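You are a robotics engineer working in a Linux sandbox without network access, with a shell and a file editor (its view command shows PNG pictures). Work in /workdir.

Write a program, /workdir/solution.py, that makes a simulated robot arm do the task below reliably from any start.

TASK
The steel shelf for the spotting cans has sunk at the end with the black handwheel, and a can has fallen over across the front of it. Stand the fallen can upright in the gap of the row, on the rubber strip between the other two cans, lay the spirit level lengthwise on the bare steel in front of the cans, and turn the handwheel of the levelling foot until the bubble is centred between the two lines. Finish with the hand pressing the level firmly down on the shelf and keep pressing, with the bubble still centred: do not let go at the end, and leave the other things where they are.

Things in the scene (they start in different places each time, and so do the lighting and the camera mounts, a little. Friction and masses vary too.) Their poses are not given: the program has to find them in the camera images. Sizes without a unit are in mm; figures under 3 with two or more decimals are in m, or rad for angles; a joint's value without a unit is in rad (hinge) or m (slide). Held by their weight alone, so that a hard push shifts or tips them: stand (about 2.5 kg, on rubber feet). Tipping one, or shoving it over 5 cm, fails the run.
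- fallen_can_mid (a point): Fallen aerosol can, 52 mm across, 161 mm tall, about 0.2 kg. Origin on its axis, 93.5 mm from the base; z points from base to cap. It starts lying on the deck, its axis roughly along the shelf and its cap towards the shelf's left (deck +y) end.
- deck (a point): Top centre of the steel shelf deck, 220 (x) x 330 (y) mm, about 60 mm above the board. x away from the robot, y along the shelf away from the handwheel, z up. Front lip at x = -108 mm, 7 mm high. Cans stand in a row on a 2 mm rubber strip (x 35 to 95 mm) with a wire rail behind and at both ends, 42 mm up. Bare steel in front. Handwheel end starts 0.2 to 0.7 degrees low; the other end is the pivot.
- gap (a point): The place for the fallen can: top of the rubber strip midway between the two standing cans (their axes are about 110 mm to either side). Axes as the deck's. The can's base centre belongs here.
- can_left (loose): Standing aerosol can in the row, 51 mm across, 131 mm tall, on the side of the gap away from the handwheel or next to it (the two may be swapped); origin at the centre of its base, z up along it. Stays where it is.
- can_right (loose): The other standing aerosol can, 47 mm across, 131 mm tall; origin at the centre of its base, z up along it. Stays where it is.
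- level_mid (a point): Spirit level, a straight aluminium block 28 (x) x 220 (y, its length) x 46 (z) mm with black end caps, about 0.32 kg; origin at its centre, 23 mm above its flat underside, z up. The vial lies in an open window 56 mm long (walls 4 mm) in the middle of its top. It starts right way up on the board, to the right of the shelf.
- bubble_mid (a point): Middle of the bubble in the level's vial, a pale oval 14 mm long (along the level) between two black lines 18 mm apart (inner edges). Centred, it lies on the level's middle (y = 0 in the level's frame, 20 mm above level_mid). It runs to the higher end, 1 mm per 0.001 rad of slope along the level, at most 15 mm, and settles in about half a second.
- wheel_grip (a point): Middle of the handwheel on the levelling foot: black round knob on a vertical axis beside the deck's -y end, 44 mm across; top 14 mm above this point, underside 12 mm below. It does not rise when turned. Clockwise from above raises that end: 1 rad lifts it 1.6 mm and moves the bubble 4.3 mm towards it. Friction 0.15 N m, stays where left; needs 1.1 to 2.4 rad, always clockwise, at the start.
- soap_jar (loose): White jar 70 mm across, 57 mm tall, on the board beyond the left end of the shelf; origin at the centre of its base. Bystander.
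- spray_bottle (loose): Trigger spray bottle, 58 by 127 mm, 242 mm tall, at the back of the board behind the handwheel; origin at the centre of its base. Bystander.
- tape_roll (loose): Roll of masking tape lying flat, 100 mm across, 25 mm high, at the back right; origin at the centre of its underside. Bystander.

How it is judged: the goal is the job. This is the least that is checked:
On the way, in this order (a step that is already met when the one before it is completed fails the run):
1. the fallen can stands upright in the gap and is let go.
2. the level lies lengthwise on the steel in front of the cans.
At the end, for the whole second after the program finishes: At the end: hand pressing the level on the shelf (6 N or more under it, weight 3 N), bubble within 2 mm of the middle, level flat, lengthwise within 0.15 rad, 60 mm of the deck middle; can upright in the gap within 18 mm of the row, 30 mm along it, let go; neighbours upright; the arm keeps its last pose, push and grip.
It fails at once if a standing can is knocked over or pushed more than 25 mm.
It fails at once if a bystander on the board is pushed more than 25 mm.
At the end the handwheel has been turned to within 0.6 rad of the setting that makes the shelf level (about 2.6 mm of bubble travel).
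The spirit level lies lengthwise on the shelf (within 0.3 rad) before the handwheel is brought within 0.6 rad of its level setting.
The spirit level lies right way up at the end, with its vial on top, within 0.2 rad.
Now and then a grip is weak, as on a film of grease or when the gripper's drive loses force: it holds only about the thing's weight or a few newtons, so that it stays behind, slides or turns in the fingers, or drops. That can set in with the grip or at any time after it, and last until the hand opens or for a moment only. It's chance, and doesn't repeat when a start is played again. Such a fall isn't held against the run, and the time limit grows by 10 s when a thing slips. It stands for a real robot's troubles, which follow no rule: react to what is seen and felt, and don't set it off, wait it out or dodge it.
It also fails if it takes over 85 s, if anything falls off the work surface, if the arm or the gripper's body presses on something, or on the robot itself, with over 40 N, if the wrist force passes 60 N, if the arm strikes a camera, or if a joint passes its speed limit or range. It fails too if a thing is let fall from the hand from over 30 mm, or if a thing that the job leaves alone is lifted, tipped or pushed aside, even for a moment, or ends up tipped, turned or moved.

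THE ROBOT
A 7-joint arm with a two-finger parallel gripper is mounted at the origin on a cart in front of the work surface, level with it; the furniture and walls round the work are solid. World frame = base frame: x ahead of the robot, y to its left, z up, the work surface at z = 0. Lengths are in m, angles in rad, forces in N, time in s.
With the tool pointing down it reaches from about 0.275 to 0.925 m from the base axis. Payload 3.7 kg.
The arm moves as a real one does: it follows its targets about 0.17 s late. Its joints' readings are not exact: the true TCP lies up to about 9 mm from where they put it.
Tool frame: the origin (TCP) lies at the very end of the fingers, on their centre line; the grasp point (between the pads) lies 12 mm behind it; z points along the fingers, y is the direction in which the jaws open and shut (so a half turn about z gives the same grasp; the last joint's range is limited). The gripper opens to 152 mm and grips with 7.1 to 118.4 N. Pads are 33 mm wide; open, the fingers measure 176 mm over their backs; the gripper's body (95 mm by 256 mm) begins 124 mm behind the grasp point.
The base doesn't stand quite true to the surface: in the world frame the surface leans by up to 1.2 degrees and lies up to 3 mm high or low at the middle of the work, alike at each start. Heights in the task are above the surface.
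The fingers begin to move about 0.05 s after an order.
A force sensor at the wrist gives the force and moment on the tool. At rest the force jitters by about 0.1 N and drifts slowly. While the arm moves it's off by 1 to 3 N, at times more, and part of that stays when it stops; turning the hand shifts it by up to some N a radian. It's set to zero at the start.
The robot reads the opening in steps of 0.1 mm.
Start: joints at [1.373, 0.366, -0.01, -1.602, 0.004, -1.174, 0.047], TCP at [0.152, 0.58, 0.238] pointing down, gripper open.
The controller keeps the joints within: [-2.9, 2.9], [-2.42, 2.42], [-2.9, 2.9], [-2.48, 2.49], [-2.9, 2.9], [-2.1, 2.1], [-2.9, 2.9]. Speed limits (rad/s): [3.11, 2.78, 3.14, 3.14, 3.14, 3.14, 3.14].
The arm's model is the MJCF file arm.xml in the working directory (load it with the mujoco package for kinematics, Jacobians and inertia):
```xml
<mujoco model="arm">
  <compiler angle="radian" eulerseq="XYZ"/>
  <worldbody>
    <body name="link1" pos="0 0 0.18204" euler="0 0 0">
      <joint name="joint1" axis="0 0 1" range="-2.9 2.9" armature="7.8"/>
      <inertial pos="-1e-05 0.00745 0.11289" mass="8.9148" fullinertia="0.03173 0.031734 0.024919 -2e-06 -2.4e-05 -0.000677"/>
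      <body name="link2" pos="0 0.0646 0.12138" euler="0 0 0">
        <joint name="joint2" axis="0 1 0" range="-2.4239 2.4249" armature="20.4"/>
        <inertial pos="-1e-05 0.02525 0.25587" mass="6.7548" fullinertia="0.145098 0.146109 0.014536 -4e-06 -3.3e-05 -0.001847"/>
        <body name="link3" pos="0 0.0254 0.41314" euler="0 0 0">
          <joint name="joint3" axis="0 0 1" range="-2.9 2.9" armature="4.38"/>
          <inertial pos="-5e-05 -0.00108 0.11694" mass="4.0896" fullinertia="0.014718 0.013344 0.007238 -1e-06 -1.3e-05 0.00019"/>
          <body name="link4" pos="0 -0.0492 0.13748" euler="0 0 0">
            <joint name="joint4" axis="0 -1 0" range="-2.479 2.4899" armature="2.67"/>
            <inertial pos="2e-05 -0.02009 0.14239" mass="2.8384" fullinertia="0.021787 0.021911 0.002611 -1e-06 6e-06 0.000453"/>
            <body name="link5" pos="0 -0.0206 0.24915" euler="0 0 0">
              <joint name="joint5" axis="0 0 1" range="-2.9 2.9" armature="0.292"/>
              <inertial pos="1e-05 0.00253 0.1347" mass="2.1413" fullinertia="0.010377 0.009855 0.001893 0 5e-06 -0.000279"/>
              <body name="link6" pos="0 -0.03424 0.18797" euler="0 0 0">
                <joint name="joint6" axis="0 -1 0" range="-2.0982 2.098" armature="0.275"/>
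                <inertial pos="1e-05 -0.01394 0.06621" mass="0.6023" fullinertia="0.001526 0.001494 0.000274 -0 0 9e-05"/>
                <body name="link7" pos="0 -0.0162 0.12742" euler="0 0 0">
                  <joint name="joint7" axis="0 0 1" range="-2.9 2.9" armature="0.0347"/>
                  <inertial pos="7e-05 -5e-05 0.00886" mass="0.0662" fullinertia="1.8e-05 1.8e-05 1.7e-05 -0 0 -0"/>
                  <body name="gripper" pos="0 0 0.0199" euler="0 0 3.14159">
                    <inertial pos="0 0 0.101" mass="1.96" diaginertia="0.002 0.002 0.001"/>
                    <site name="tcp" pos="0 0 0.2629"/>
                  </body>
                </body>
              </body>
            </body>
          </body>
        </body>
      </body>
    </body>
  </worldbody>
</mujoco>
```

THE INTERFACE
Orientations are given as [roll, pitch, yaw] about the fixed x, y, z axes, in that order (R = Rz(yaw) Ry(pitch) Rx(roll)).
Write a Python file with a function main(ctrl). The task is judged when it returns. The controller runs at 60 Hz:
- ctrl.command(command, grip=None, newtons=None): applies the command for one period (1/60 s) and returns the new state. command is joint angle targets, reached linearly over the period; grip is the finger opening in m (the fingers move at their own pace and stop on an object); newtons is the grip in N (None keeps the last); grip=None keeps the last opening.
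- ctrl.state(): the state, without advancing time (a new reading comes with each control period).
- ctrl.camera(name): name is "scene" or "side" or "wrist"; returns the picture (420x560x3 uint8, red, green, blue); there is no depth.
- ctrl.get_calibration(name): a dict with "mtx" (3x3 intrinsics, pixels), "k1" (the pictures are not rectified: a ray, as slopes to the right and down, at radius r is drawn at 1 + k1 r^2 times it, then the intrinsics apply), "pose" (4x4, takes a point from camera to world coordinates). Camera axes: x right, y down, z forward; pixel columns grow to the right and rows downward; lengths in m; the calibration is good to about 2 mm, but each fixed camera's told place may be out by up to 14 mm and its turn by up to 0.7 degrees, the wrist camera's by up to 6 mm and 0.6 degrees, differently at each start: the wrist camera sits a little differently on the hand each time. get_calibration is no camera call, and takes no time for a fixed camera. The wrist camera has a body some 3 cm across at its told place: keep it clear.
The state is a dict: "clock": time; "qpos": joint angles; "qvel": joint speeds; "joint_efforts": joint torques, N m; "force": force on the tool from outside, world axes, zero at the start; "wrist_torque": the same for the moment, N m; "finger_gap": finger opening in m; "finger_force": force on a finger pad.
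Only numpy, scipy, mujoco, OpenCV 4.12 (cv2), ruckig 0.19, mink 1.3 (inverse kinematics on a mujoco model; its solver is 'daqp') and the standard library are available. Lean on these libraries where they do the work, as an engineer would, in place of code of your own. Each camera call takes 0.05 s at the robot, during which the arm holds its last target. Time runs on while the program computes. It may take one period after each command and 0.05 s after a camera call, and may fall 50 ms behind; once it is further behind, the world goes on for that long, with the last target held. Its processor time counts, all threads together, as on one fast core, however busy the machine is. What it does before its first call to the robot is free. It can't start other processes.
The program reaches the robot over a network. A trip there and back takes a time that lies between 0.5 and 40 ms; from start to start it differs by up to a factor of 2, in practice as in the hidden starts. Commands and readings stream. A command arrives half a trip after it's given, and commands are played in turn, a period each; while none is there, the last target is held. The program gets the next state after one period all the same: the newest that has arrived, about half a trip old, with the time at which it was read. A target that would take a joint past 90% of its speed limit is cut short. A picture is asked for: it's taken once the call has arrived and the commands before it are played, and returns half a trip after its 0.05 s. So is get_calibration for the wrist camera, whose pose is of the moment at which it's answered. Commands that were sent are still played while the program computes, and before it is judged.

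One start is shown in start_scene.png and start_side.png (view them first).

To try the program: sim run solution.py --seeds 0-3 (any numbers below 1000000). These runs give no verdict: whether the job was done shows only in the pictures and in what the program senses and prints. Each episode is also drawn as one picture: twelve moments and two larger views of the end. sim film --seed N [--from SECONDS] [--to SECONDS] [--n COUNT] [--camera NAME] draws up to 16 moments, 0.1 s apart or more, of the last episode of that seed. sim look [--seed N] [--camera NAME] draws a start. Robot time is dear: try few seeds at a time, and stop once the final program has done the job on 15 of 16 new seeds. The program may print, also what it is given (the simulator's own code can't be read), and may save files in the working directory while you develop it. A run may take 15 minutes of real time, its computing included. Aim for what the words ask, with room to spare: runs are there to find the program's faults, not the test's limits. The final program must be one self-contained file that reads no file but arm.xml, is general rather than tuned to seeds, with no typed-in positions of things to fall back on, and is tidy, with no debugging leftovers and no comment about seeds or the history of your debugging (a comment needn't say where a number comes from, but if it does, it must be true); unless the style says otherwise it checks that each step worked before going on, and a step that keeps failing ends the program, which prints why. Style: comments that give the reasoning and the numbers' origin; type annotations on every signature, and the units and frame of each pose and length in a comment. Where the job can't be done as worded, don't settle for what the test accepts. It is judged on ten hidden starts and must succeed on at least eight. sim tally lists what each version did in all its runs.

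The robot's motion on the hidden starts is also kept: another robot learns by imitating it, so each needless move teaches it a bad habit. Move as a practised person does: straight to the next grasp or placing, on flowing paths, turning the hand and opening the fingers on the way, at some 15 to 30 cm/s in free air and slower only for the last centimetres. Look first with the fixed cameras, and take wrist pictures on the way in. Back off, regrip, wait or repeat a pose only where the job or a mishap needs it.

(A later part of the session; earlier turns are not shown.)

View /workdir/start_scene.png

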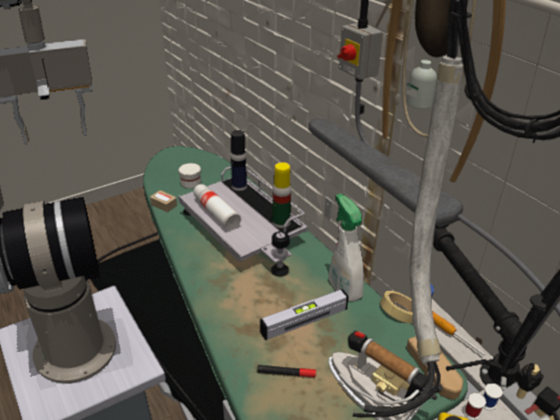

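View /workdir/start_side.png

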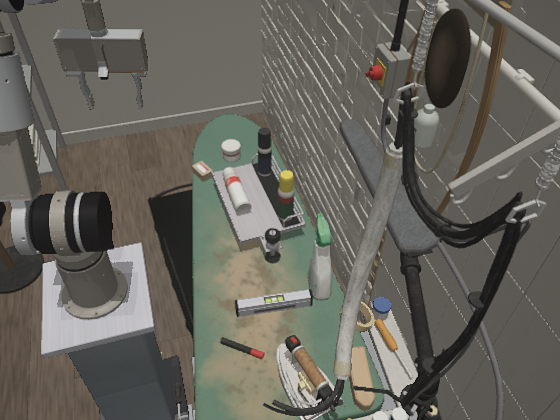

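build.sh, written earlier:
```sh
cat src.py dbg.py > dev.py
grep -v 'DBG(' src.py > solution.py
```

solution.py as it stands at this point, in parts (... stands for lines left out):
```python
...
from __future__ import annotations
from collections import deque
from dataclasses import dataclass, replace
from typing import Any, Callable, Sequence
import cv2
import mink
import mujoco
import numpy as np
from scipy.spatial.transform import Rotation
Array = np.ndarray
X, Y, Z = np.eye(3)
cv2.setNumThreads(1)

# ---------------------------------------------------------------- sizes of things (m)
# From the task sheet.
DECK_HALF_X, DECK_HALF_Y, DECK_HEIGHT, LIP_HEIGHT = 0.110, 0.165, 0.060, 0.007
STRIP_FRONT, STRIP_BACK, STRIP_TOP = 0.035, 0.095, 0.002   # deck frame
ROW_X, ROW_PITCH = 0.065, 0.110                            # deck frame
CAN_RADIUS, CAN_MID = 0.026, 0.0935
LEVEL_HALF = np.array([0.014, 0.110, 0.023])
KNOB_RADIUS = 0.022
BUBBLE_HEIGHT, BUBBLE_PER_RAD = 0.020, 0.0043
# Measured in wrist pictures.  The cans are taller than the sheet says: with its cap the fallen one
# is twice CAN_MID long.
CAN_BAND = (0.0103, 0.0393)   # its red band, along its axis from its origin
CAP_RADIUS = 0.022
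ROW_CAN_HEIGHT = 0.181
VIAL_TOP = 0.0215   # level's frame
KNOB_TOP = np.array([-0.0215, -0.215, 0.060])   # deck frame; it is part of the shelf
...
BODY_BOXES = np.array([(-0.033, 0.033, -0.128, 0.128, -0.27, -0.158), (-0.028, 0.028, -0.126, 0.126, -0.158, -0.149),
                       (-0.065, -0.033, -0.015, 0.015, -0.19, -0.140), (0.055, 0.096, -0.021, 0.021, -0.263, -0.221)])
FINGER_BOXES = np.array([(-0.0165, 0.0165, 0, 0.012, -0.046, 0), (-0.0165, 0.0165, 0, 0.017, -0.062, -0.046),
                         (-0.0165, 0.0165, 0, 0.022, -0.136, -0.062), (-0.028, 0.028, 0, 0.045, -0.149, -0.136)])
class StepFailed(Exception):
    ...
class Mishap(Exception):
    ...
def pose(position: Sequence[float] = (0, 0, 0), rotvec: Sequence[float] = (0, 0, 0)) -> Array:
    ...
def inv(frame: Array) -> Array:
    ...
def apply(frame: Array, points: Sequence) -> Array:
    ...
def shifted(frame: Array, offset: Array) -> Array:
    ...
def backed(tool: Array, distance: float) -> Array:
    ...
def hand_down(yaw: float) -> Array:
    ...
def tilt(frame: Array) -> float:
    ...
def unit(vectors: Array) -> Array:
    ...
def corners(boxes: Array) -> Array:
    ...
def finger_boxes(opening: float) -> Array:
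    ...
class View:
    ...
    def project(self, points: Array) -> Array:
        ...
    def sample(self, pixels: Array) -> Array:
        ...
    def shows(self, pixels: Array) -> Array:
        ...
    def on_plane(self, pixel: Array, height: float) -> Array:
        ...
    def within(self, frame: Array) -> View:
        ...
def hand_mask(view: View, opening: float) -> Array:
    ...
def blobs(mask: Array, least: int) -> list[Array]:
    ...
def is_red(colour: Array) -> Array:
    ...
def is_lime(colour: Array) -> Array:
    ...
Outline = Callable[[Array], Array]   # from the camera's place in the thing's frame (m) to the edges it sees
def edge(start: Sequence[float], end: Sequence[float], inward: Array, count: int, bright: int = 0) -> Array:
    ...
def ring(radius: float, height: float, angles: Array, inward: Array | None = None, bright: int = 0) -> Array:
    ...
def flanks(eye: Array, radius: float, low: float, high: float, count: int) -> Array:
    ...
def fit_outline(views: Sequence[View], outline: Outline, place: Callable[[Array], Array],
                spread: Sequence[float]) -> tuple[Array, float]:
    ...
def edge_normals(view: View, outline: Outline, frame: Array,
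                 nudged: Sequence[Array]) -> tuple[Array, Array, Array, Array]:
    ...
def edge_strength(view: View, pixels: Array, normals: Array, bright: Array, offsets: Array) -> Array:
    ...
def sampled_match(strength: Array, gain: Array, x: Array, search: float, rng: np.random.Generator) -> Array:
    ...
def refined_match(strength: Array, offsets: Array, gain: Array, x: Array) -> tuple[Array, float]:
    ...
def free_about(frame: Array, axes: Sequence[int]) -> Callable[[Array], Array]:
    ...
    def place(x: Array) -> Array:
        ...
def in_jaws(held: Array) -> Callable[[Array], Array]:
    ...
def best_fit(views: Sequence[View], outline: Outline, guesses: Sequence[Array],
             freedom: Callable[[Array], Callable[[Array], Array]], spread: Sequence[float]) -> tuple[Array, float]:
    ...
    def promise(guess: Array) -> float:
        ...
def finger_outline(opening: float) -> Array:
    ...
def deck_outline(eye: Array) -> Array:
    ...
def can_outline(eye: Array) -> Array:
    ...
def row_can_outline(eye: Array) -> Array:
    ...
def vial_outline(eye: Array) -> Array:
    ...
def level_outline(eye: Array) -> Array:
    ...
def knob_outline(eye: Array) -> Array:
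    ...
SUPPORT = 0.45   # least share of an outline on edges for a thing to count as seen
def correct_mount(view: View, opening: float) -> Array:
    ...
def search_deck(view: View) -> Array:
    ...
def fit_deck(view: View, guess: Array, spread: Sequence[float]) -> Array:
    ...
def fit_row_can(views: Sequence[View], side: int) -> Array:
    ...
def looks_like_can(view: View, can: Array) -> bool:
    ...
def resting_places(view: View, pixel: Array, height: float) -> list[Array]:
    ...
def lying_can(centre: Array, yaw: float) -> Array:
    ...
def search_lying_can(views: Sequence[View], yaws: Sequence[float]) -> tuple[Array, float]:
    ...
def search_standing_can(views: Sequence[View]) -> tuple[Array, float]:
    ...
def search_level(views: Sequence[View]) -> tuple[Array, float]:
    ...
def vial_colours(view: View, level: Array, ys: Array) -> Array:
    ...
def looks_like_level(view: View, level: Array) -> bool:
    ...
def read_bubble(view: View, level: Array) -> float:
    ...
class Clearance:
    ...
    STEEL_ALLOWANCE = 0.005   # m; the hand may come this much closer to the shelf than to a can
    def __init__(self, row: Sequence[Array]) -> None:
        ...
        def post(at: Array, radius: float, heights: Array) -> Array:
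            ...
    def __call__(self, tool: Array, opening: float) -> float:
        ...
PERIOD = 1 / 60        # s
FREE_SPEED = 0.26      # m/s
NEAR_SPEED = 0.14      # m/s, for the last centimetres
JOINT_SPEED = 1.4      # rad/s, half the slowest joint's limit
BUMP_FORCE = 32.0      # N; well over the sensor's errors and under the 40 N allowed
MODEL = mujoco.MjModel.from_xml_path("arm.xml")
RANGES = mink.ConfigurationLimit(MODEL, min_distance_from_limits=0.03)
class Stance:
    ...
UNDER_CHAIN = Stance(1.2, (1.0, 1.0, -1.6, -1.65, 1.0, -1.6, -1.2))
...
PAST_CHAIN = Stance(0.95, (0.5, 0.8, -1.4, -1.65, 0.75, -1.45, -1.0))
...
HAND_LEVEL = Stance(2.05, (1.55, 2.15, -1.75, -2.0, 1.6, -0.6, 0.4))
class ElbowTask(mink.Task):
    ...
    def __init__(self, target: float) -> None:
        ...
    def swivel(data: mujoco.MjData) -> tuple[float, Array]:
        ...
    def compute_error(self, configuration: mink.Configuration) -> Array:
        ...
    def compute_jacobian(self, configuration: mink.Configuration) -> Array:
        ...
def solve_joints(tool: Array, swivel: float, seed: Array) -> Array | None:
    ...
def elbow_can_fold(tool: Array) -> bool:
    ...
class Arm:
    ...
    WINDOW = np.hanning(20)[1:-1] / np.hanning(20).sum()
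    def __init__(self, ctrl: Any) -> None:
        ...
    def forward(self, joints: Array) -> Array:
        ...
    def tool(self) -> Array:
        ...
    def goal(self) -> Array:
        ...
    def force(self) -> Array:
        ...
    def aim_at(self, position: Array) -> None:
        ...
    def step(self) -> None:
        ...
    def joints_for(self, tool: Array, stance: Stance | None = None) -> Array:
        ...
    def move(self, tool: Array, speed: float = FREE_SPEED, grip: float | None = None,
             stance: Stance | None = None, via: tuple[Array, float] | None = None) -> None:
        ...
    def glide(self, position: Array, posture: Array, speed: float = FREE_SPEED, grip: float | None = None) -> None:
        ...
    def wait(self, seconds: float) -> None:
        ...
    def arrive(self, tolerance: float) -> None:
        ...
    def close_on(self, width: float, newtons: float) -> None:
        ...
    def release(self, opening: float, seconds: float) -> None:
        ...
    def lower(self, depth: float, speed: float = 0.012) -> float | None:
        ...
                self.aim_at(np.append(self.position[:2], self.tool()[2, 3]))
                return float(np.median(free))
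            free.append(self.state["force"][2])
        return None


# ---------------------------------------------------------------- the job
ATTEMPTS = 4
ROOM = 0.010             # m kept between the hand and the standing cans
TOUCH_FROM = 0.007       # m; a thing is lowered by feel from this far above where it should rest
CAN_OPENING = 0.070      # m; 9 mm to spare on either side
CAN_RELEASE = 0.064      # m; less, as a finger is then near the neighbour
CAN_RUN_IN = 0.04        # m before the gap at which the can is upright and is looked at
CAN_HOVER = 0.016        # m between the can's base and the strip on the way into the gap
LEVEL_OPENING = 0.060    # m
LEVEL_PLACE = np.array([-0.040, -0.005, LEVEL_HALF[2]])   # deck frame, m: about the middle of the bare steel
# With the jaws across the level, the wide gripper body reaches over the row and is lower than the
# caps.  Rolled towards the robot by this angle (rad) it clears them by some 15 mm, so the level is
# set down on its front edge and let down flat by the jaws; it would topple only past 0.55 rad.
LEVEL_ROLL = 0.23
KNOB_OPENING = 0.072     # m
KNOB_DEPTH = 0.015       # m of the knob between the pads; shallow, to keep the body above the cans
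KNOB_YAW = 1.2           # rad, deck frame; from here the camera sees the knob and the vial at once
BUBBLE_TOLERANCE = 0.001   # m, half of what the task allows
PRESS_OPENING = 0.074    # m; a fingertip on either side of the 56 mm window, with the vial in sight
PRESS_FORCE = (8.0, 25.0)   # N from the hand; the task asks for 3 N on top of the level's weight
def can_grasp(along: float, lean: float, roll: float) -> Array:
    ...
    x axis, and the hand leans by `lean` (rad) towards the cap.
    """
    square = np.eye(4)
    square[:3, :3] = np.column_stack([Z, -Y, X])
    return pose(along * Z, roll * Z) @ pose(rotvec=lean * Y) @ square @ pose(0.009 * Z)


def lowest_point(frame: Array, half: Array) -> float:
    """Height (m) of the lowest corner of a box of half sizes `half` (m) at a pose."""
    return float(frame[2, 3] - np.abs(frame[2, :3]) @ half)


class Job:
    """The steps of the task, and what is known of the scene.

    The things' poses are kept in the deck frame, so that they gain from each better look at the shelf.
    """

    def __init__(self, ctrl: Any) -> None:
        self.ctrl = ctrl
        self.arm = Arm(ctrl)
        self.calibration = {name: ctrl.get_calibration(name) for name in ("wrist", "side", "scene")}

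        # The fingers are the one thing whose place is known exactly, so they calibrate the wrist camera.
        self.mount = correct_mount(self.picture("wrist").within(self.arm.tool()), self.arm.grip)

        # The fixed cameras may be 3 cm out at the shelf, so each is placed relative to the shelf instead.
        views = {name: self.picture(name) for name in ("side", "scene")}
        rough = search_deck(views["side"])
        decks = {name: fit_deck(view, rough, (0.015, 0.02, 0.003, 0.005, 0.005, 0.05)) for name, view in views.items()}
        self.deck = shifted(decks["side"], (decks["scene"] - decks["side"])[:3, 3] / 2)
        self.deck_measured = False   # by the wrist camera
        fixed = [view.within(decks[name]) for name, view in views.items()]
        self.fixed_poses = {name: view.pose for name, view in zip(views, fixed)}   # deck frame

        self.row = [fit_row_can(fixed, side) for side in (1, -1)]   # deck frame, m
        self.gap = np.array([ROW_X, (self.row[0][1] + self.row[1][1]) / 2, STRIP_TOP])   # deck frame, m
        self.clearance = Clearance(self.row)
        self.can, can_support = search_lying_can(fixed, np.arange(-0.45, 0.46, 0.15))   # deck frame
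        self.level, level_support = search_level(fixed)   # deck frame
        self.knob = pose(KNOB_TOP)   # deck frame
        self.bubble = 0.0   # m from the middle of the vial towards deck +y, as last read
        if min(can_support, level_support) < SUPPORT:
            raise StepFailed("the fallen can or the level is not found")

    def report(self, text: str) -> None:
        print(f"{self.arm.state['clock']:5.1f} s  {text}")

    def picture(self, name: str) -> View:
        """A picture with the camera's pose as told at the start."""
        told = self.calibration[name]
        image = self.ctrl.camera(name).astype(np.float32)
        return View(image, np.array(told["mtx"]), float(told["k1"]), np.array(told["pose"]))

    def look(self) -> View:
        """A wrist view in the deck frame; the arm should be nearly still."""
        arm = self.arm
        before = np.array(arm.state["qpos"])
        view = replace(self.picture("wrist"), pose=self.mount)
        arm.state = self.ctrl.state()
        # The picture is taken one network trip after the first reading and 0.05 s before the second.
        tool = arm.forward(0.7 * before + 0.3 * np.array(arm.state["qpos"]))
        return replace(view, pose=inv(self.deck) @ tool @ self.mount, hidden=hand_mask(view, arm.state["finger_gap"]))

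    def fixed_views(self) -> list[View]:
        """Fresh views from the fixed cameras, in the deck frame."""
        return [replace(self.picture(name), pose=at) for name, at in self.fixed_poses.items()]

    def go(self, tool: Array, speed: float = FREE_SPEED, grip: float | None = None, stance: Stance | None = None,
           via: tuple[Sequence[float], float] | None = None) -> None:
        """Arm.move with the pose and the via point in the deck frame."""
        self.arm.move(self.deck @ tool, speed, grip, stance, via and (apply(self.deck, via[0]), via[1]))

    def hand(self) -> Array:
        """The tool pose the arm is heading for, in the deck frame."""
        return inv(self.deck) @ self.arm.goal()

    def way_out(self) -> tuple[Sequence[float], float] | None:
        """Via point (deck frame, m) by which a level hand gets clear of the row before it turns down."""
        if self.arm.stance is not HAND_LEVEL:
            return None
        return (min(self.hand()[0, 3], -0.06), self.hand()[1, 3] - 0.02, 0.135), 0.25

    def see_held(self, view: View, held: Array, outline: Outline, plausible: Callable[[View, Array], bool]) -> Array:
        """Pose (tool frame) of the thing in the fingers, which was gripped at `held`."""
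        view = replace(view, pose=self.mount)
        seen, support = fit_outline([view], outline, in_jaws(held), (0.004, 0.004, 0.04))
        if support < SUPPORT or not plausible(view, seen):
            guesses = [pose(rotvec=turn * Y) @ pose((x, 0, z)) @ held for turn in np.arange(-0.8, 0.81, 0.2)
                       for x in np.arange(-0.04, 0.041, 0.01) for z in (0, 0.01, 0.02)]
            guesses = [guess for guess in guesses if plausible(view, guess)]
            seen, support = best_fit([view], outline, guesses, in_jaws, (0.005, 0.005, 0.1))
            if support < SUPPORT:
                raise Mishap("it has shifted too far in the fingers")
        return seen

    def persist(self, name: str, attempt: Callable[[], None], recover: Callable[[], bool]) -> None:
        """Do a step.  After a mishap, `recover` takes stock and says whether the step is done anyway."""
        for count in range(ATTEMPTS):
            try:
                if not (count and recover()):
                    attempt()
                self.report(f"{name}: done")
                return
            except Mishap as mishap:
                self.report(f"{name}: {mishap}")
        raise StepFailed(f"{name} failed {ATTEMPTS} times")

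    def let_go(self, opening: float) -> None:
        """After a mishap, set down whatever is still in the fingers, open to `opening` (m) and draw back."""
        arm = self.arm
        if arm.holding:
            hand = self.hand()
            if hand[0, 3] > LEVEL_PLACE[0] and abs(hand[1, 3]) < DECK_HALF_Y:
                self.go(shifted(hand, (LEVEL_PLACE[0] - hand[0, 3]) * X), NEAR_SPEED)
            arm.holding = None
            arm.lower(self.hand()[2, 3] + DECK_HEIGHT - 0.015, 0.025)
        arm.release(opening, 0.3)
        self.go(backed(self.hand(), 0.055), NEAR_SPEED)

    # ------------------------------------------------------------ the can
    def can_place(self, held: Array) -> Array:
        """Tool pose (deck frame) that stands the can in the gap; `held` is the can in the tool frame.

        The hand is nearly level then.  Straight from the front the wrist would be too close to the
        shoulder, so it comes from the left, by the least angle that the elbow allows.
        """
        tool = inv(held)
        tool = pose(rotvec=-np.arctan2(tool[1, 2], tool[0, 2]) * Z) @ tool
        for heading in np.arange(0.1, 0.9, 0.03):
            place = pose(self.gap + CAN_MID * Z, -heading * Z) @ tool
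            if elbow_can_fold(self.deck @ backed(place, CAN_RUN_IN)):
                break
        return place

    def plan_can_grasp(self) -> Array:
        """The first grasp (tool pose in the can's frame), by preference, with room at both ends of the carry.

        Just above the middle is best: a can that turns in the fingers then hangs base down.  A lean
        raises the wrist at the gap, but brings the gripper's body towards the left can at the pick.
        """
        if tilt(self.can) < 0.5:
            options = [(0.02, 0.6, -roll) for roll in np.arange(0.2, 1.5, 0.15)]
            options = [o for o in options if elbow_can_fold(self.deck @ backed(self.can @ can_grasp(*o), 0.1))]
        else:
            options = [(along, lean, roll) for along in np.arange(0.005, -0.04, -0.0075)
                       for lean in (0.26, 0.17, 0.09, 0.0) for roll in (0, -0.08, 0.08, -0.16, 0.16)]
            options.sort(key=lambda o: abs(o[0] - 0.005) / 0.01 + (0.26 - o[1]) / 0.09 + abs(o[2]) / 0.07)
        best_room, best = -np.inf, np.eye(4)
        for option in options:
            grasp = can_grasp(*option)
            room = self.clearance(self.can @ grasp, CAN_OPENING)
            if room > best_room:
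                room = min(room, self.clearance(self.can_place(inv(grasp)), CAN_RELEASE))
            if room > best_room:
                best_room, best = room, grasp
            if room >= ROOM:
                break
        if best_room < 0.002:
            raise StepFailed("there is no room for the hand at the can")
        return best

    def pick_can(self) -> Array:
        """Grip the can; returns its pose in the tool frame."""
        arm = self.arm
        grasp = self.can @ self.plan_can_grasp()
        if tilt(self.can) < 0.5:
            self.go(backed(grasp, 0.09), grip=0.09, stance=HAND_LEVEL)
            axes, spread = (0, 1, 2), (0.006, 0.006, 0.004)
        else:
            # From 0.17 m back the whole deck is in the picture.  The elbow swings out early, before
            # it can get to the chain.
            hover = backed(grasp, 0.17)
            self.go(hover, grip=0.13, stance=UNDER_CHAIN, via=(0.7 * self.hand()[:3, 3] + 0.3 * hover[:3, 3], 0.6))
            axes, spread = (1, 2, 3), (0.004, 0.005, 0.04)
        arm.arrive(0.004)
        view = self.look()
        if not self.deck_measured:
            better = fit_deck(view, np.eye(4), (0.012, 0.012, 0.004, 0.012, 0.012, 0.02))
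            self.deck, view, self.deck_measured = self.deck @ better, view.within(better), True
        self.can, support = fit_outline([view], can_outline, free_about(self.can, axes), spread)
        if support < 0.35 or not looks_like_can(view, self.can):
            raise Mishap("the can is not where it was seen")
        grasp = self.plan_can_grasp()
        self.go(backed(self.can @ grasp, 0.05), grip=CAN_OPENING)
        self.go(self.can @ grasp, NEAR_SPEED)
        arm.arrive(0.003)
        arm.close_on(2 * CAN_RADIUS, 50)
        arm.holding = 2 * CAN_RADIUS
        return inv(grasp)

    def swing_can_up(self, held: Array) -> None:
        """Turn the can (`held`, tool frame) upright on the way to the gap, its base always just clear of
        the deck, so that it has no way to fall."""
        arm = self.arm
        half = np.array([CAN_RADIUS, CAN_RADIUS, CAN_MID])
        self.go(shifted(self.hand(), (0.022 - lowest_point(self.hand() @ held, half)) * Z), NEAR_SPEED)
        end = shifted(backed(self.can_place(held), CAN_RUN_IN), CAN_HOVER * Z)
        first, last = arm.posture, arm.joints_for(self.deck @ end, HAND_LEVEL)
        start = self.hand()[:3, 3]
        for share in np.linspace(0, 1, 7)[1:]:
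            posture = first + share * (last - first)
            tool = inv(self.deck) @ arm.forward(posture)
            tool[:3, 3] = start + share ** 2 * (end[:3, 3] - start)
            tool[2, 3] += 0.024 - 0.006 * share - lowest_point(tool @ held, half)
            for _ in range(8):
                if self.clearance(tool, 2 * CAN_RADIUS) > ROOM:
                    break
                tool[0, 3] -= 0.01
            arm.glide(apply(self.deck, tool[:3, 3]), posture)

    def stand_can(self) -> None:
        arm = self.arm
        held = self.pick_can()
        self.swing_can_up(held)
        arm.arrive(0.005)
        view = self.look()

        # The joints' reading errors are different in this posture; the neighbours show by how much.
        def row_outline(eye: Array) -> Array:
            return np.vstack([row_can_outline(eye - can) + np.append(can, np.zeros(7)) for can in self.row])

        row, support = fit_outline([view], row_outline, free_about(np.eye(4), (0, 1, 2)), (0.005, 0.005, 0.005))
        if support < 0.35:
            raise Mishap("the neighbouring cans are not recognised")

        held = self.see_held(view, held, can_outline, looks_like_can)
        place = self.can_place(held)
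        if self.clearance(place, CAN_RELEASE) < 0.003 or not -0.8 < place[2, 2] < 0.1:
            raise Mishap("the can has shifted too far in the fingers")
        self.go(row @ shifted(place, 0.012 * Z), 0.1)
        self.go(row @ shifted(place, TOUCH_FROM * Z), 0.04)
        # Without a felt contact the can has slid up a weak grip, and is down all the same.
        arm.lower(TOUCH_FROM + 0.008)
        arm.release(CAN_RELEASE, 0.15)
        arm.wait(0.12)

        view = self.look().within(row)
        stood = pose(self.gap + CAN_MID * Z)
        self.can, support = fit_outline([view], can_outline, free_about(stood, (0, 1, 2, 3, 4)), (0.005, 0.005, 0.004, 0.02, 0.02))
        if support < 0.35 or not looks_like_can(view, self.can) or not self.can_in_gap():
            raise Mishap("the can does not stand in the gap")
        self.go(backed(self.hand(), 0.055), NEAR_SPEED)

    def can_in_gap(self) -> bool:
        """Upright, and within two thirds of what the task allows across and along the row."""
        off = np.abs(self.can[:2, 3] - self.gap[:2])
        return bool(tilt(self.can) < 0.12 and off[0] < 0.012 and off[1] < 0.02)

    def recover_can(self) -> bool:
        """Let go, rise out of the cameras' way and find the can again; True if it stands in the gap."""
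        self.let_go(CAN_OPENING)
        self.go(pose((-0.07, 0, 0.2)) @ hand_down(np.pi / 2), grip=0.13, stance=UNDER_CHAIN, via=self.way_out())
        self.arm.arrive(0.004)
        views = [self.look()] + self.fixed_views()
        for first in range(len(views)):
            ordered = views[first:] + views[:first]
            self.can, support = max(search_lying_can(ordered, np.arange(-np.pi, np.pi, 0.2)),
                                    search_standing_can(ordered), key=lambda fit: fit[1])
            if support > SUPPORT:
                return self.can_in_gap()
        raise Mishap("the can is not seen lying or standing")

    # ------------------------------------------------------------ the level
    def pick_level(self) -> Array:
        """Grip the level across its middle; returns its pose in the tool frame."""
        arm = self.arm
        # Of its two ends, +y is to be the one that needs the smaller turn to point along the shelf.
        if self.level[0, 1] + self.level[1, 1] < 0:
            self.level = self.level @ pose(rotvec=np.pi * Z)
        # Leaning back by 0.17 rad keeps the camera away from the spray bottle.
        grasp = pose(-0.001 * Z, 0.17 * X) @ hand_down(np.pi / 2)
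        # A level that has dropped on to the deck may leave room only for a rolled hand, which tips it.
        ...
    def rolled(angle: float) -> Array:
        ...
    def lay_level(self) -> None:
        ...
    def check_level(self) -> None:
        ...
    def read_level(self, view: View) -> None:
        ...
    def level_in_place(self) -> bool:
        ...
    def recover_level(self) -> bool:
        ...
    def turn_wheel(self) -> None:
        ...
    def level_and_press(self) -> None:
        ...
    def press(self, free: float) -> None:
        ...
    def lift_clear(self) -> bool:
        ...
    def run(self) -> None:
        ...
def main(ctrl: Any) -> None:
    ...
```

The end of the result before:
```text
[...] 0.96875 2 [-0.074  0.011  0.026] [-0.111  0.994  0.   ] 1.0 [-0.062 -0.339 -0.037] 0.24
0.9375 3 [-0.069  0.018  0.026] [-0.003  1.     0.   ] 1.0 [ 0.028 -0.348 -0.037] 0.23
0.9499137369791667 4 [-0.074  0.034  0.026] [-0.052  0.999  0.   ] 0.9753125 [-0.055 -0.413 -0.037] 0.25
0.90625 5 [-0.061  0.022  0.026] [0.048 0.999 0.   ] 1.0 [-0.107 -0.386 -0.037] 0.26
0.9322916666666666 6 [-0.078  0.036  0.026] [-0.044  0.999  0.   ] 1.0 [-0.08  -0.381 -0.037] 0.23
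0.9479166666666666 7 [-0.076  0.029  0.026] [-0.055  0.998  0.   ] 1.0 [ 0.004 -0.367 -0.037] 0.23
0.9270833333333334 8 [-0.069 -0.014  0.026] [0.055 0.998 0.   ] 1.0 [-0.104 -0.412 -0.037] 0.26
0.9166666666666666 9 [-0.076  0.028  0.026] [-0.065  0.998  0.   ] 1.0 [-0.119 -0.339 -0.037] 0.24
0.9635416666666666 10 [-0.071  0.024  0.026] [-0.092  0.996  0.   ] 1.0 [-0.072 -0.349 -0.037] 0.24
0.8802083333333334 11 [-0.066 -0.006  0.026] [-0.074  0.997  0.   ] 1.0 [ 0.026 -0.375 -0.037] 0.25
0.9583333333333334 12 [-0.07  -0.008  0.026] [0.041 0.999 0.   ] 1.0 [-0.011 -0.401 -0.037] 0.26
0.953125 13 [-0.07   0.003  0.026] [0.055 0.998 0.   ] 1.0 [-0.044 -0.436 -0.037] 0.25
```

```bash
cd /workdir && cat > ed2.py <<'E'
exec(open('ed1.py').read().split("rep('''")[0])
between("    def can_place(self","    def can_in_gap",'''    def can_place(self, held: Array, base: Array) -> Array:
        """Tool pose (deck frame) that stands the can (`held`, tool frame) on `base` (deck frame, m).

        The hand is nearly level then.  Straight from the front the wrist would be too close to the
        shoulder, so it comes from the left, by the least angle that the elbow allows.
        """
        tool = inv(held)
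        tool = pose(rotvec=-np.arctan2(tool[1, 2], tool[0, 2]) * Z) @ tool
        for heading in np.arange(0.1, 0.9, 0.03):
            place = pose(base + CAN_MID * Z, -heading * Z) @ tool
            if elbow_can_fold(self.deck @ backed(place, CAN_RUN_IN)):
                break
        return place

    def roomy_grasp(self, grasps: Sequence[Array], put_down: Callable[[Array], Array]) -> Array | None:
        """The first of the `grasps` (can's frame) with room at both ends of the carry, or else the roomiest.

        `put_down` gives a grasp's tool pose at the far end (deck frame).  None if no grasp will do.
        """
        best_room, best = 0.002, None
        for grasp in grasps:
            room = self.clearance(self.can @ grasp, CAN_OPENING)
            if room > best_room:
                room = min(room, self.clearance(put_down(grasp), CAN_RELEASE),
                           self.clearance(backed(self.can @ grasp, 0.09), 0.09))
            if room > best_room:
                best_room, best = room, grasp
            if room >= ROOM:
                break
        DBG("plan", None if best is None else best[:3, 3], None if best is None else best[:3, 2], best_room)
        return best

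    def grasp_to_stand(self) -> Array | None:
        """Grasp (can's frame) with which the can goes straight to the gap, if there is one.

        Just above the middle is best: a can that turns in the fingers then hangs base down.  A lean
        raises the wrist at the gap, but brings the gripper's body towards the left can at the pick.
        """
        if self.can_stands():
            grasps = [can_grasp(0.02, 0.5, -roll) for roll in np.arange(0.2, 1.5, 0.1)]
            grasps = [grasp for grasp in grasps if elbow_can_fold(self.deck @ backed(self.can @ grasp, 0.09))]
        elif self.can[1, 2] > np.cos(0.6):   # turned further, it would sweep the row as it swings up
            options = [(along, lean, roll) for along in np.arange(0.005, -0.04, -0.0075)
                       for lean in (0.26, 0.17, 0.09, 0.0) for roll in (0, -0.08, 0.08, -0.16, 0.16)]
            options.sort(key=lambda o: abs(o[0] - 0.005) / 0.01 + (0.26 - o[1]) / 0.09 + abs(o[2]) / 0.07)
            grasps = [can_grasp(*option) for option in options]
        else:
            return None
        return self.roomy_grasp(grasps, lambda grasp: self.can_place(inv(grasp), self.gap))

    def grasp_to_shift(self) -> Array | None:
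        """Grasp (can's frame), as central and upright as may be, for moving a lying can to CAN_REST."""
        options = [(along, lean, roll) for along in np.arange(-0.075, 0.05, 0.015)
                   for lean in (0, -0.2, 0.2, -0.4, 0.4) for roll in (0, -0.15, 0.15, -0.3, 0.3)]
        options.sort(key=lambda o: abs(o[0]) / 0.015 + abs(o[1]) / 0.2 + abs(o[2]) / 0.1)
        return self.roomy_grasp([can_grasp(*option) for option in options], lambda grasp: CAN_REST @ grasp)

    def pick_can(self, planner: Callable[[], Array | None]) -> Array:
        """Grip the can with the grasp that `planner` chooses; returns the can's pose in the tool frame."""
        arm = self.arm
        grasp = planner()
        if grasp is None:
            raise StepFailed("there is no room for the hand at the can")
        if self.can_stands():
            self.go(backed(self.can @ grasp, 0.09), grip=0.09, stance=HAND_LEVEL)
            axes, spread = (0, 1, 2), (0.006, 0.006, 0.004)
        else:
            # From 0.17 m back the whole deck is in the picture.  The elbow swings out early, before
            # it can get to the chain.
            hover = backed(self.can @ grasp, 0.17)
            while self.clearance(hover, 0.13) < ROOM:
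                hover = backed(hover, 0.01)
            early = (0.7 * self.hand()[:3, 3] + 0.3 * hover[:3, 3], 0.6)
            self.go(hover, grip=0.13, stance=UNDER_CHAIN, via=self.way_out() or early)
            axes, spread = (1, 2, 3), (0.004, 0.005, 0.04)
        arm.arrive(0.004)
        view = self.look()
        if not self.deck_measured:
            better = fit_deck(view, np.eye(4), (0.012, 0.012, 0.004, 0.012, 0.012, 0.02))
            self.deck, view, self.deck_measured = self.deck @ better, view.within(better), True
            DBG("deck world", self.deck[:3, 3], Rotation.from_matrix(self.deck[:3, :3]).as_rotvec())
        self.can, support = fit_outline([view], can_outline, free_about(self.can, axes), spread)
        DBG("can", self.can[:3, 3], support, can_likeness([view], self.can))
        grasp = planner()
        if support < 0.35 or not looks_like_can(view, self.can) or grasp is None:
            raise Mishap("the can is not where it was seen")
        self.go(backed(self.can @ grasp, 0.05), grip=CAN_OPENING)
        self.go(self.can @ grasp, NEAR_SPEED)
        arm.arrive(0.003)
        arm.close_on(2 * CAN_RADIUS, 50)
        arm.holding = 2 * CAN_RADIUS
        return inv(grasp)

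    def shift_can(self) -> None:
        """Lay a can that has dropped askew or against the row along the front of the deck again."""
        arm = self.arm
        grasp = inv(self.pick_can(self.grasp_to_shift))
        lifted, rest = shifted(self.hand(), 0.02 * Z), CAN_REST @ grasp
        # It is drawn out until its far end is clear of the row, and only then turned.
        pivot = np.array([-CAN_MID - abs(grasp[2, 3]), 0, lifted[2, 3]])   # deck frame, m
        self.go(lifted, NEAR_SPEED)
        self.go(shifted(lifted, (pivot[0] - lifted[0, 3]) * X), NEAR_SPEED)
        self.go(shifted(lifted, pivot - lifted[:3, 3]))
        self.go(shifted(rest, pivot - rest[:3, 3]))
        self.go(shifted(rest, 0.02 * Z))
        self.go(shifted(rest, TOUCH_FROM * Z), 0.08)
        arm.lower(TOUCH_FROM + 0.008)
        arm.release(CAN_OPENING, 0.3)
        self.can = CAN_REST

    def swing_can_up(self, held: Array) -> None:
        """Turn the can (`held`, tool frame) upright on the way to the gap, its base always just clear of
        the deck, so that it has no way to fall."""
        arm = self.arm
        self.go(shifted(self.hand(), (0.022 - lowest_point(self.hand() @ held, CAN_HALF)) * Z), NEAR_SPEED)
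        if not self.can_stands() and self.can[0, 3] > -0.04:   # too near the row to swing
            self.go(shifted(self.hand(), (CAN_REST[0, 3] - self.can[0, 3]) * X))
        end = shifted(backed(self.can_place(held, self.gap), CAN_RUN_IN), CAN_HOVER * Z)
        first, last = arm.posture, arm.joints_for(self.deck @ end, HAND_LEVEL)
        start = self.hand()[:3, 3]
        for share in np.linspace(0, 1, 7)[1:]:
            posture = first + share * (last - first)
            tool = inv(self.deck) @ arm.forward(posture)
            tool[:3, 3] = start + share ** 2 * (end[:3, 3] - start)
            tool[2, 3] += 0.024 - 0.006 * share - lowest_point(tool @ held, CAN_HALF)
            for _ in range(8):
                if self.clearance(tool, 2 * CAN_RADIUS) > ROOM:
                    break
                tool[0, 3] -= 0.01
            arm.glide(apply(self.deck, tool[:3, 3]), posture)

    def set_can_down(self, held: Array, base: Array, error: Array) -> None:
        """Stand the can (`held`, tool frame) on `base` (deck frame, m) and open the fingers.

        `error` is the deck as the arm finds it in this posture, in the deck frame.
        """
        for _ in range(2):
            place = self.can_place(held, base)
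            if self.clearance(place, CAN_RELEASE) < 0.003 or not -0.8 < place[2, 2] < 0.1:
                raise Mishap("the can has shifted too far in the fingers")
            self.go(error @ shifted(place, 0.012 * Z), 0.1)
            self.go(error @ shifted(place, TOUCH_FROM * Z), 0.04)
            # Without a felt contact the can has slid up a weak grip, and is down all the same.
            self.arm.lower(TOUCH_FROM + 0.008)
            # A can that has turned in the fingers on the way is righted first; it topples at 0.27 rad.
            held = self.see_held(self.look(), held, can_outline, looks_like_can)
            can = inv(error) @ self.hand() @ held
            if tilt(can) < 0.15:
                break
            base = base_of(can)
        self.arm.release(CAN_RELEASE, 0.15)

    def stand_can(self) -> None:
        arm = self.arm
        if not self.can_stands() and self.grasp_to_stand() is None:
            self.shift_can()
        held = self.pick_can(self.grasp_to_stand)
        self.swing_can_up(held)
        arm.arrive(0.005)
        view = self.look()

        # The joints' reading errors are different in this posture; the neighbours show by how much.
        def row_outline(eye: Array) -> Array:
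            return np.vstack([row_can_outline(eye - can) + np.append(can, np.zeros(7)) for can in self.row])

        error, support = fit_outline([view], row_outline, free_about(np.eye(4), (0, 1, 2)), (0.005, 0.005, 0.005))
        DBG("row", error[:3, 3], support)
        if support < 0.35:
            raise Mishap("the neighbouring cans are not recognised")

        seen = self.see_held(view, held, can_outline, looks_like_can)
        if (held[:3, 3] - seen[:3, 3]) @ held[:3, 2] > CAN_HOVER - 0.006:
            # It has slid down on to the deck, and would catch on the strip if the grip is still weak.
            self.set_can_down(seen, base_of(inv(error) @ self.hand() @ seen), error)
            raise Mishap("the can slid down in the fingers")
        self.set_can_down(seen, self.gap, error)
        arm.wait(0.12)

        view = self.look().within(error)
        stood = free_about(pose(self.gap + CAN_MID * Z), (0, 1, 2, 3, 4))
        self.can, support = fit_outline([view], can_outline, stood, (0.005, 0.005, 0.004, 0.02, 0.02))
        DBG("stood", self.can[:3, 3], tilt(self.can), support, can_likeness([view], self.can))
        if support < 0.35 or not looks_like_can(view, self.can) or not self.can_in_gap():
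            raise Mishap("the can does not stand in the gap")
        self.go(backed(self.hand(), 0.055), NEAR_SPEED)

    def can_stands(self) -> bool:
        return tilt(self.can) < 0.5

''')
between("    def recover_can(self","    # ------------------------------------------------------------ the level",'''    def recover_can(self) -> bool:
        """Let go and find the can again; True if it stands in the gap."""
        self.let_go(CAN_OPENING)
        self.arm.arrive(0.004)
        yaws = np.arange(-np.pi, np.pi, 0.2)
        self.can, score = search_can(self.fixed_views(), yaws)
        DBG("refound", self.can[:3, 3], self.can[:3, 2], score)
        if score < 0.6:
            # The hand may be hiding it: rise to where the wrist camera sees the whole deck.
            self.go(shifted(self.hand(), (0.21 - self.hand()[2, 3]) * Z))
            self.go(pose((-0.07, -0.03, 0.22)) @ hand_down(np.pi / 2), grip=0.13, stance=UNDER_CHAIN)
            self.arm.arrive(0.004)
            self.can, score = search_can([self.look()] + self.fixed_views(), yaws)
            DBG("refound above", self.can[:3, 3], self.can[:3, 2], score)
            if score < 0.35:
                raise Mishap("the can is not seen lying or standing")
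        return self.can_in_gap()

''')
rep("CAN_RADIUS, CAN_MID = 0.026, 0.0935\n","CAN_RADIUS, CAN_MID = 0.026, 0.0935\nCAN_HALF = np.array([CAN_RADIUS, CAN_RADIUS, CAN_MID])\n")
rep("LEVEL_OPENING = 0.060 ","CAN_REST = lying_can(np.array([-0.06, 0, CAN_RADIUS]), 0)   # deck frame: where a dropped can is laid afresh\nLEVEL_OPENING = 0.060 ")
rep("def lowest_point(",'''def base_of(can: Array) -> Array:
    """The point (m) at the strip's height under the base of a can; deck frame."""
    return np.append(apply(can, -CAN_MID * Z)[:2], STRIP_TOP)


def lowest_point(''')
rep("ATTEMPTS = 4","ATTEMPTS = 5")
open('src.py','w').write(s)
E
python ed2.py && sh build.sh
mk(){ (cat dev.py; echo "INJ=$2"; cat inj.py) > $1; }
mk i1.py "[(.052,0,9),(.028,0,9),(.044,0.3,9)]"; mk i2.py "[(.052,1.2,9),(.028,1.0,9)]"; mk i3.py "[(.052,2.0,9),(.028,2.2,9)]"
(sim run i1.py --seeds 11 > o1.txt &  sim run i2.py --seeds 12 > o2.txt & sim run i3.py --seeds 13 > o3.txt & wait); cat o1.txt o2.txt o3.txt
```

```text
seed 11: stopped at 29.26 s: the force at the wrist passed 60 N (29.26 s, 0.44 s of it while the program computed)
  peaks (forces smoothed over 0.04 s; joint_speed as a share of its limit): {'wrist_N': 60.17, 'joint_speed': 0.53}
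  printed:
      0.2  . deck [0.5257 0.175  0.0663] [ 0.0128 -0.0026 -0.1342] 0.9167
      0.2  . deck [0.5042 0.1551 0.0612] [ 0.0028 -0.0053 -0.1396] 0.975
      0.4  . start [array([0.0659, 0.1033, 0.002 ]), array([ 0.066 , -0.1099,  0.002 ])] [-0.0656 -0.0056  0.026 ] 0.8854 [ 0.026  -0.3753 -0.037 ] 0.9635
      0.4  . plan [0.0089 0.     0.0035] [ 0.9856  0.     -0.1692] 0.0125
      0.4  . plan [0.0089 0.     0.0035] [ 0.9856  0.     -0.1692] 0.0125
      3.0  . deck [0.017  0.0138 0.0018] [ 0.0096 -0.0125  0.0032] 1.0
      3.0  . deck world [0.5336 0.1765 0.0658] [ 0.0215 -0.0157 -0.1311]
      3.0  . can [-0.0667 -0.0055  0.026 ] 0.9792 1.0
      3.0  . plan [0.0089 0.     0.0035] [ 0.9856  0.     -0.1692] 0.0124
      4.4  . closed 0.0514 49.9714 [0.0718 0.3387 1.2765]
      6.4  . row [-0.0057  0.0018 -0.0056] 0.9444
      6.4  . held [-0.0021  0.     -0.0052] 0.0144 0.25 False
      6.5  . held again [0.0089 0.     0.0035] 1.7408 0.0
      6.4 s  standing the can: it has shifted too far in the fingers
     11.7  . touch after 0.115 0.0734
     13.0  . refound [-0.0031 -0.01    0.026 ] [0.2146 0.9767 0.    ] 0.8698
     13.0  . plan [0.0087 0.     0.0027] [ 0.9664  0.     -0.2571] 0.0181
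     13.0  . plan [0.0087 0.     0.0027] [ 0.9664  0.     -0.2571] 0.0181
     15.2  . can [ 0.0087 -0.0129  0.026 ] 0.9479 1.0
     15.2  . plan [0.0087 0.     0.0027] [ 0.9664  0.     -0.2571] 0.0181
     16.6  . closed 0.0516 49.7061 [0.0718 0.8558 2.0439]
     18.5  . row [-0.0067  0.0014 -0.0044] 0.6892
     18.5  . held [ 0.0018  0.     -0.0034] 0.0 0.94 True
     19.9  . touch after 0.0114 0.164
     20.0  . held [ 0.0001  0.     -0.0001] 0.0043 0.9412 True
     20.3  . stood [ 0.0664 -0.0039  0.0953] 0.0059 0.9861 1.0
     20.7 s  standing the can: done
     23.1  . level [ 0.0211 -0.3897 -0.0331] 1.0 0.0
     24.4  . closed 0.0279 59.5993 [-0.9139  0.498   3.8586]
     27.1  . held [ 0.      0.0017 -0.0006] 0.0063 0.0588 False
     27.1  . held again [ 0.    -0.    -0.001] 2.9716 0.0
     27.1 s  laying the level: it has shifted too far in the fingers
     29.0  . touch after 0.0488 0.0704
     29.1 s  laying the level: the hand ran into something
    logs/1799224842.19.pkl
seed 11 drawn, picture: /workdir/pics/film_40_11.png
1 run
seed 12: stopped at 17.34 s: the force at the wrist passed 60 N (17.34 s, 0.19 s of it while the program computed)
  peaks (forces smoothed over 0.04 s; joint_speed as a share of its limit): {'wrist_N': 60.39, 'joint_speed': 0.55}
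  printed:
      0.2  . deck [0.5155 0.2172 0.0625] [ 0.0069 -0.0025 -0.0835] 0.9583
      0.2  . deck [0.5303 0.1993 0.0623] [ 0.0016 -0.0061 -0.0957] 0.975
      0.4  . start [array([0.0594, 0.1094, 0.002 ]), array([ 0.0639, -0.1076,  0.002 ])] [-0.0701 -0.0077  0.026 ] 0.9531 [-0.0114 -0.4011 -0.037 ] 1.0
      0.4  . plan [0.0087 0.     0.0027] [ 0.9664  0.     -0.2571] 0.0111
      0.4  . plan [0.0087 0.     0.0027] [ 0.9664  0.     -0.2571] 0.0111
      2.8  . deck [0.0135 0.0153 0.0023] [ 0.0132 -0.005  -0.0065] 1.0
      2.8  . deck world [0.5376 0.2224 0.0648] [ 0.0199 -0.008  -0.09  ]
      2.8  . can [-0.0677 -0.0063  0.026 ] 0.9896 1.0
      2.8  . plan [0.0087 0.     0.0027] [ 0.9664  0.     -0.2571] 0.0111
      4.2  . closed 0.0514 49.9926 [-0.4412  0.4666  1.0881]
      6.0  . row [-0.0044  0.0027 -0.0018] 0.7571
      6.0  . held [-0.0022  0.     -0.0034] 0.031 0.4694 True
      7.9  . touch after 0.0166 0.16
      8.0  . held [ 0.0008  0.     -0.0027] 0.0572 0.5217 True
      8.3  . stood [ 0.0611 -0.0034  0.0915] 0.0018 0.6167 0.8
      8.7 s  standing the can: done
     11.2  . level [-0.0101 -0.416  -0.0301] 1.0 0.0
     12.5  . closed 0.0278 59.7194 [0.1168 1.1413 3.988 ]
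     15.2  . held [ 0.      0.0031 -0.0002] 0.0094 0.0154 False
     15.2  . held again [ 0.    -0.    -0.001] 2.9716 0.0
     15.2 s  laying the level: it has shifted too far in the fingers
     17.1  . touch after 0.0479 0.0706
     17.2 s  laying the level: the hand ran into something
    logs/1799224822.84.pkl
seed 12 drawn, picture: /workdir/pics/film_39_12.png
1 run
seed 13: ran (33.32 s, 0.32 s of it while the program computed)
  peaks (forces smoothed over 0.04 s; joint_speed as a share of its limit): {'wrist_N': 21.15, 'joint_speed': 0.63}
  printed:
      0.2  . deck [0.5516 0.2036 0.0651] [ 0.01   -0.0028 -0.0726] 0.95
      0.2  . deck [0.5601 0.2019 0.0651] [ 0.0081 -0.009  -0.0741] 0.9417
      0.4  . start [array([0.0657, 0.1093, 0.002 ]), array([ 0.0658, -0.1063,  0.002 ])] [-0.07    0.0027  0.026 ] 0.9583 [-0.0448 -0.4359 -0.037 ] 1.0
      0.4  . plan [0.0087 0.     0.0027] [ 0.9664  0.     -0.2571] 0.0114
      0.4  . plan [0.0087 0.     0.0027] [ 0.9664  0.     -0.2571] 0.0114
      2.9  . deck [0.0126 0.012  0.0008] [ 0.013  -0.0102  0.0098] 0.991
      2.9  . deck world [0.5693 0.2139 0.066 ] [ 0.0226 -0.0135 -0.0628]
      2.9  . can [-0.0669  0.0047  0.026 ] 0.9896 1.0
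      2.9  . plan [ 0.0087  0.     -0.0048] [ 0.9664  0.     -0.2571] 0.0119
      4.3  . closed 0.0514 49.9859 [-0.3975 -0.0144  1.4284]
      6.0  . row [-0.0037  0.0003 -0.0038] 0.6711
      6.0  . held [ 0.0031  0.     -0.002 ] 0.0351 0.9636 True
      8.0  . no touch
      8.0  . held [-0.0102  0.      0.0011] 0.0529 0.7547 True
      8.4  . stood [ 0.0607 -0.0033  0.0935] 0.0043 0.6571 0.8403
      8.8 s  standing the can: done
     11.4  . level [-0.0478 -0.4504 -0.0298] 1.0 0.0
     12.7  . closed 0.0279 59.556 [0.8024 2.037  5.5489]
     15.4  . held [-0.     -0.0014  0.0007] 0.0032 0.2121 False
     15.4  . held again [ 0.    -0.    -0.001] 2.9716 0.0
     15.4 s  laying the level: it has shifted too far in the fingers
     15.9  . touch after 0.0113 0.1084
     17.4  . refound [-0.0403 -0.0717  0.023 ] [-0.1542 -0.988   0.    ] 0.9079
     18.1  . level [-0.0402 -0.0725  0.0225] 0.7209 0.23
     19.4  . closed 0.0294 56.7611 [0.6862 0.6441 4.3902]
     20.3  . held [ 0.     -0.0009 -0.0019] 0.0205 0.9697 True
     21.4  . touch after 0.0108 0.0898
     24.6  . on deck [-0.0462 -0.0057  0.0208] -0.0068 0.9868 bubble 0.0104
     24.6  . knob [-0.0214 -0.221   0.06  ] 1.0
     24.6 s  laying the level: done
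     24.6 s  bubble at +10.4 mm: turning +2.41 rad
     25.9  . closed 0.0429 25.004 [-0.5753  1.9102  2.7507]
     26.4  .    turning [-0.5285  2.2863  4.0188] 0.1911 25.0167
     26.9  .    turning [1.2646 0.812  3.0653] 0.1597 24.9865
     27.4  .    turning [0.446  1.7216 3.6083] 0.1562 24.8581
     27.9  .    turning [1.9562 0.8733 3.0121] 0.1364 24.7925
     28.4  .    turning [-0.9138 -1.3185  2.738 ] 0.1338 24.8728
     30.3  . on deck [-0.0475 -0.0044  0.0209] -0.0044 1.0 bubble -0.0001
     31.5  . touch after 0.0071 0.1118
     31.7  .    press 13.9341
     31.8  .    press 13.9487
     32.0  . on deck [-0.0476 -0.0045  0.0212] -0.0036 0.939 bubble -0.0002
     32.0 s  pressing with 14.0 N, bubble at -0.2 mm
     32.0 s  levelling and pressing: done
    logs/1799224847.50.pkl
seed 13 drawn, picture: /workdir/pics/film_38_13.png
1 run
```

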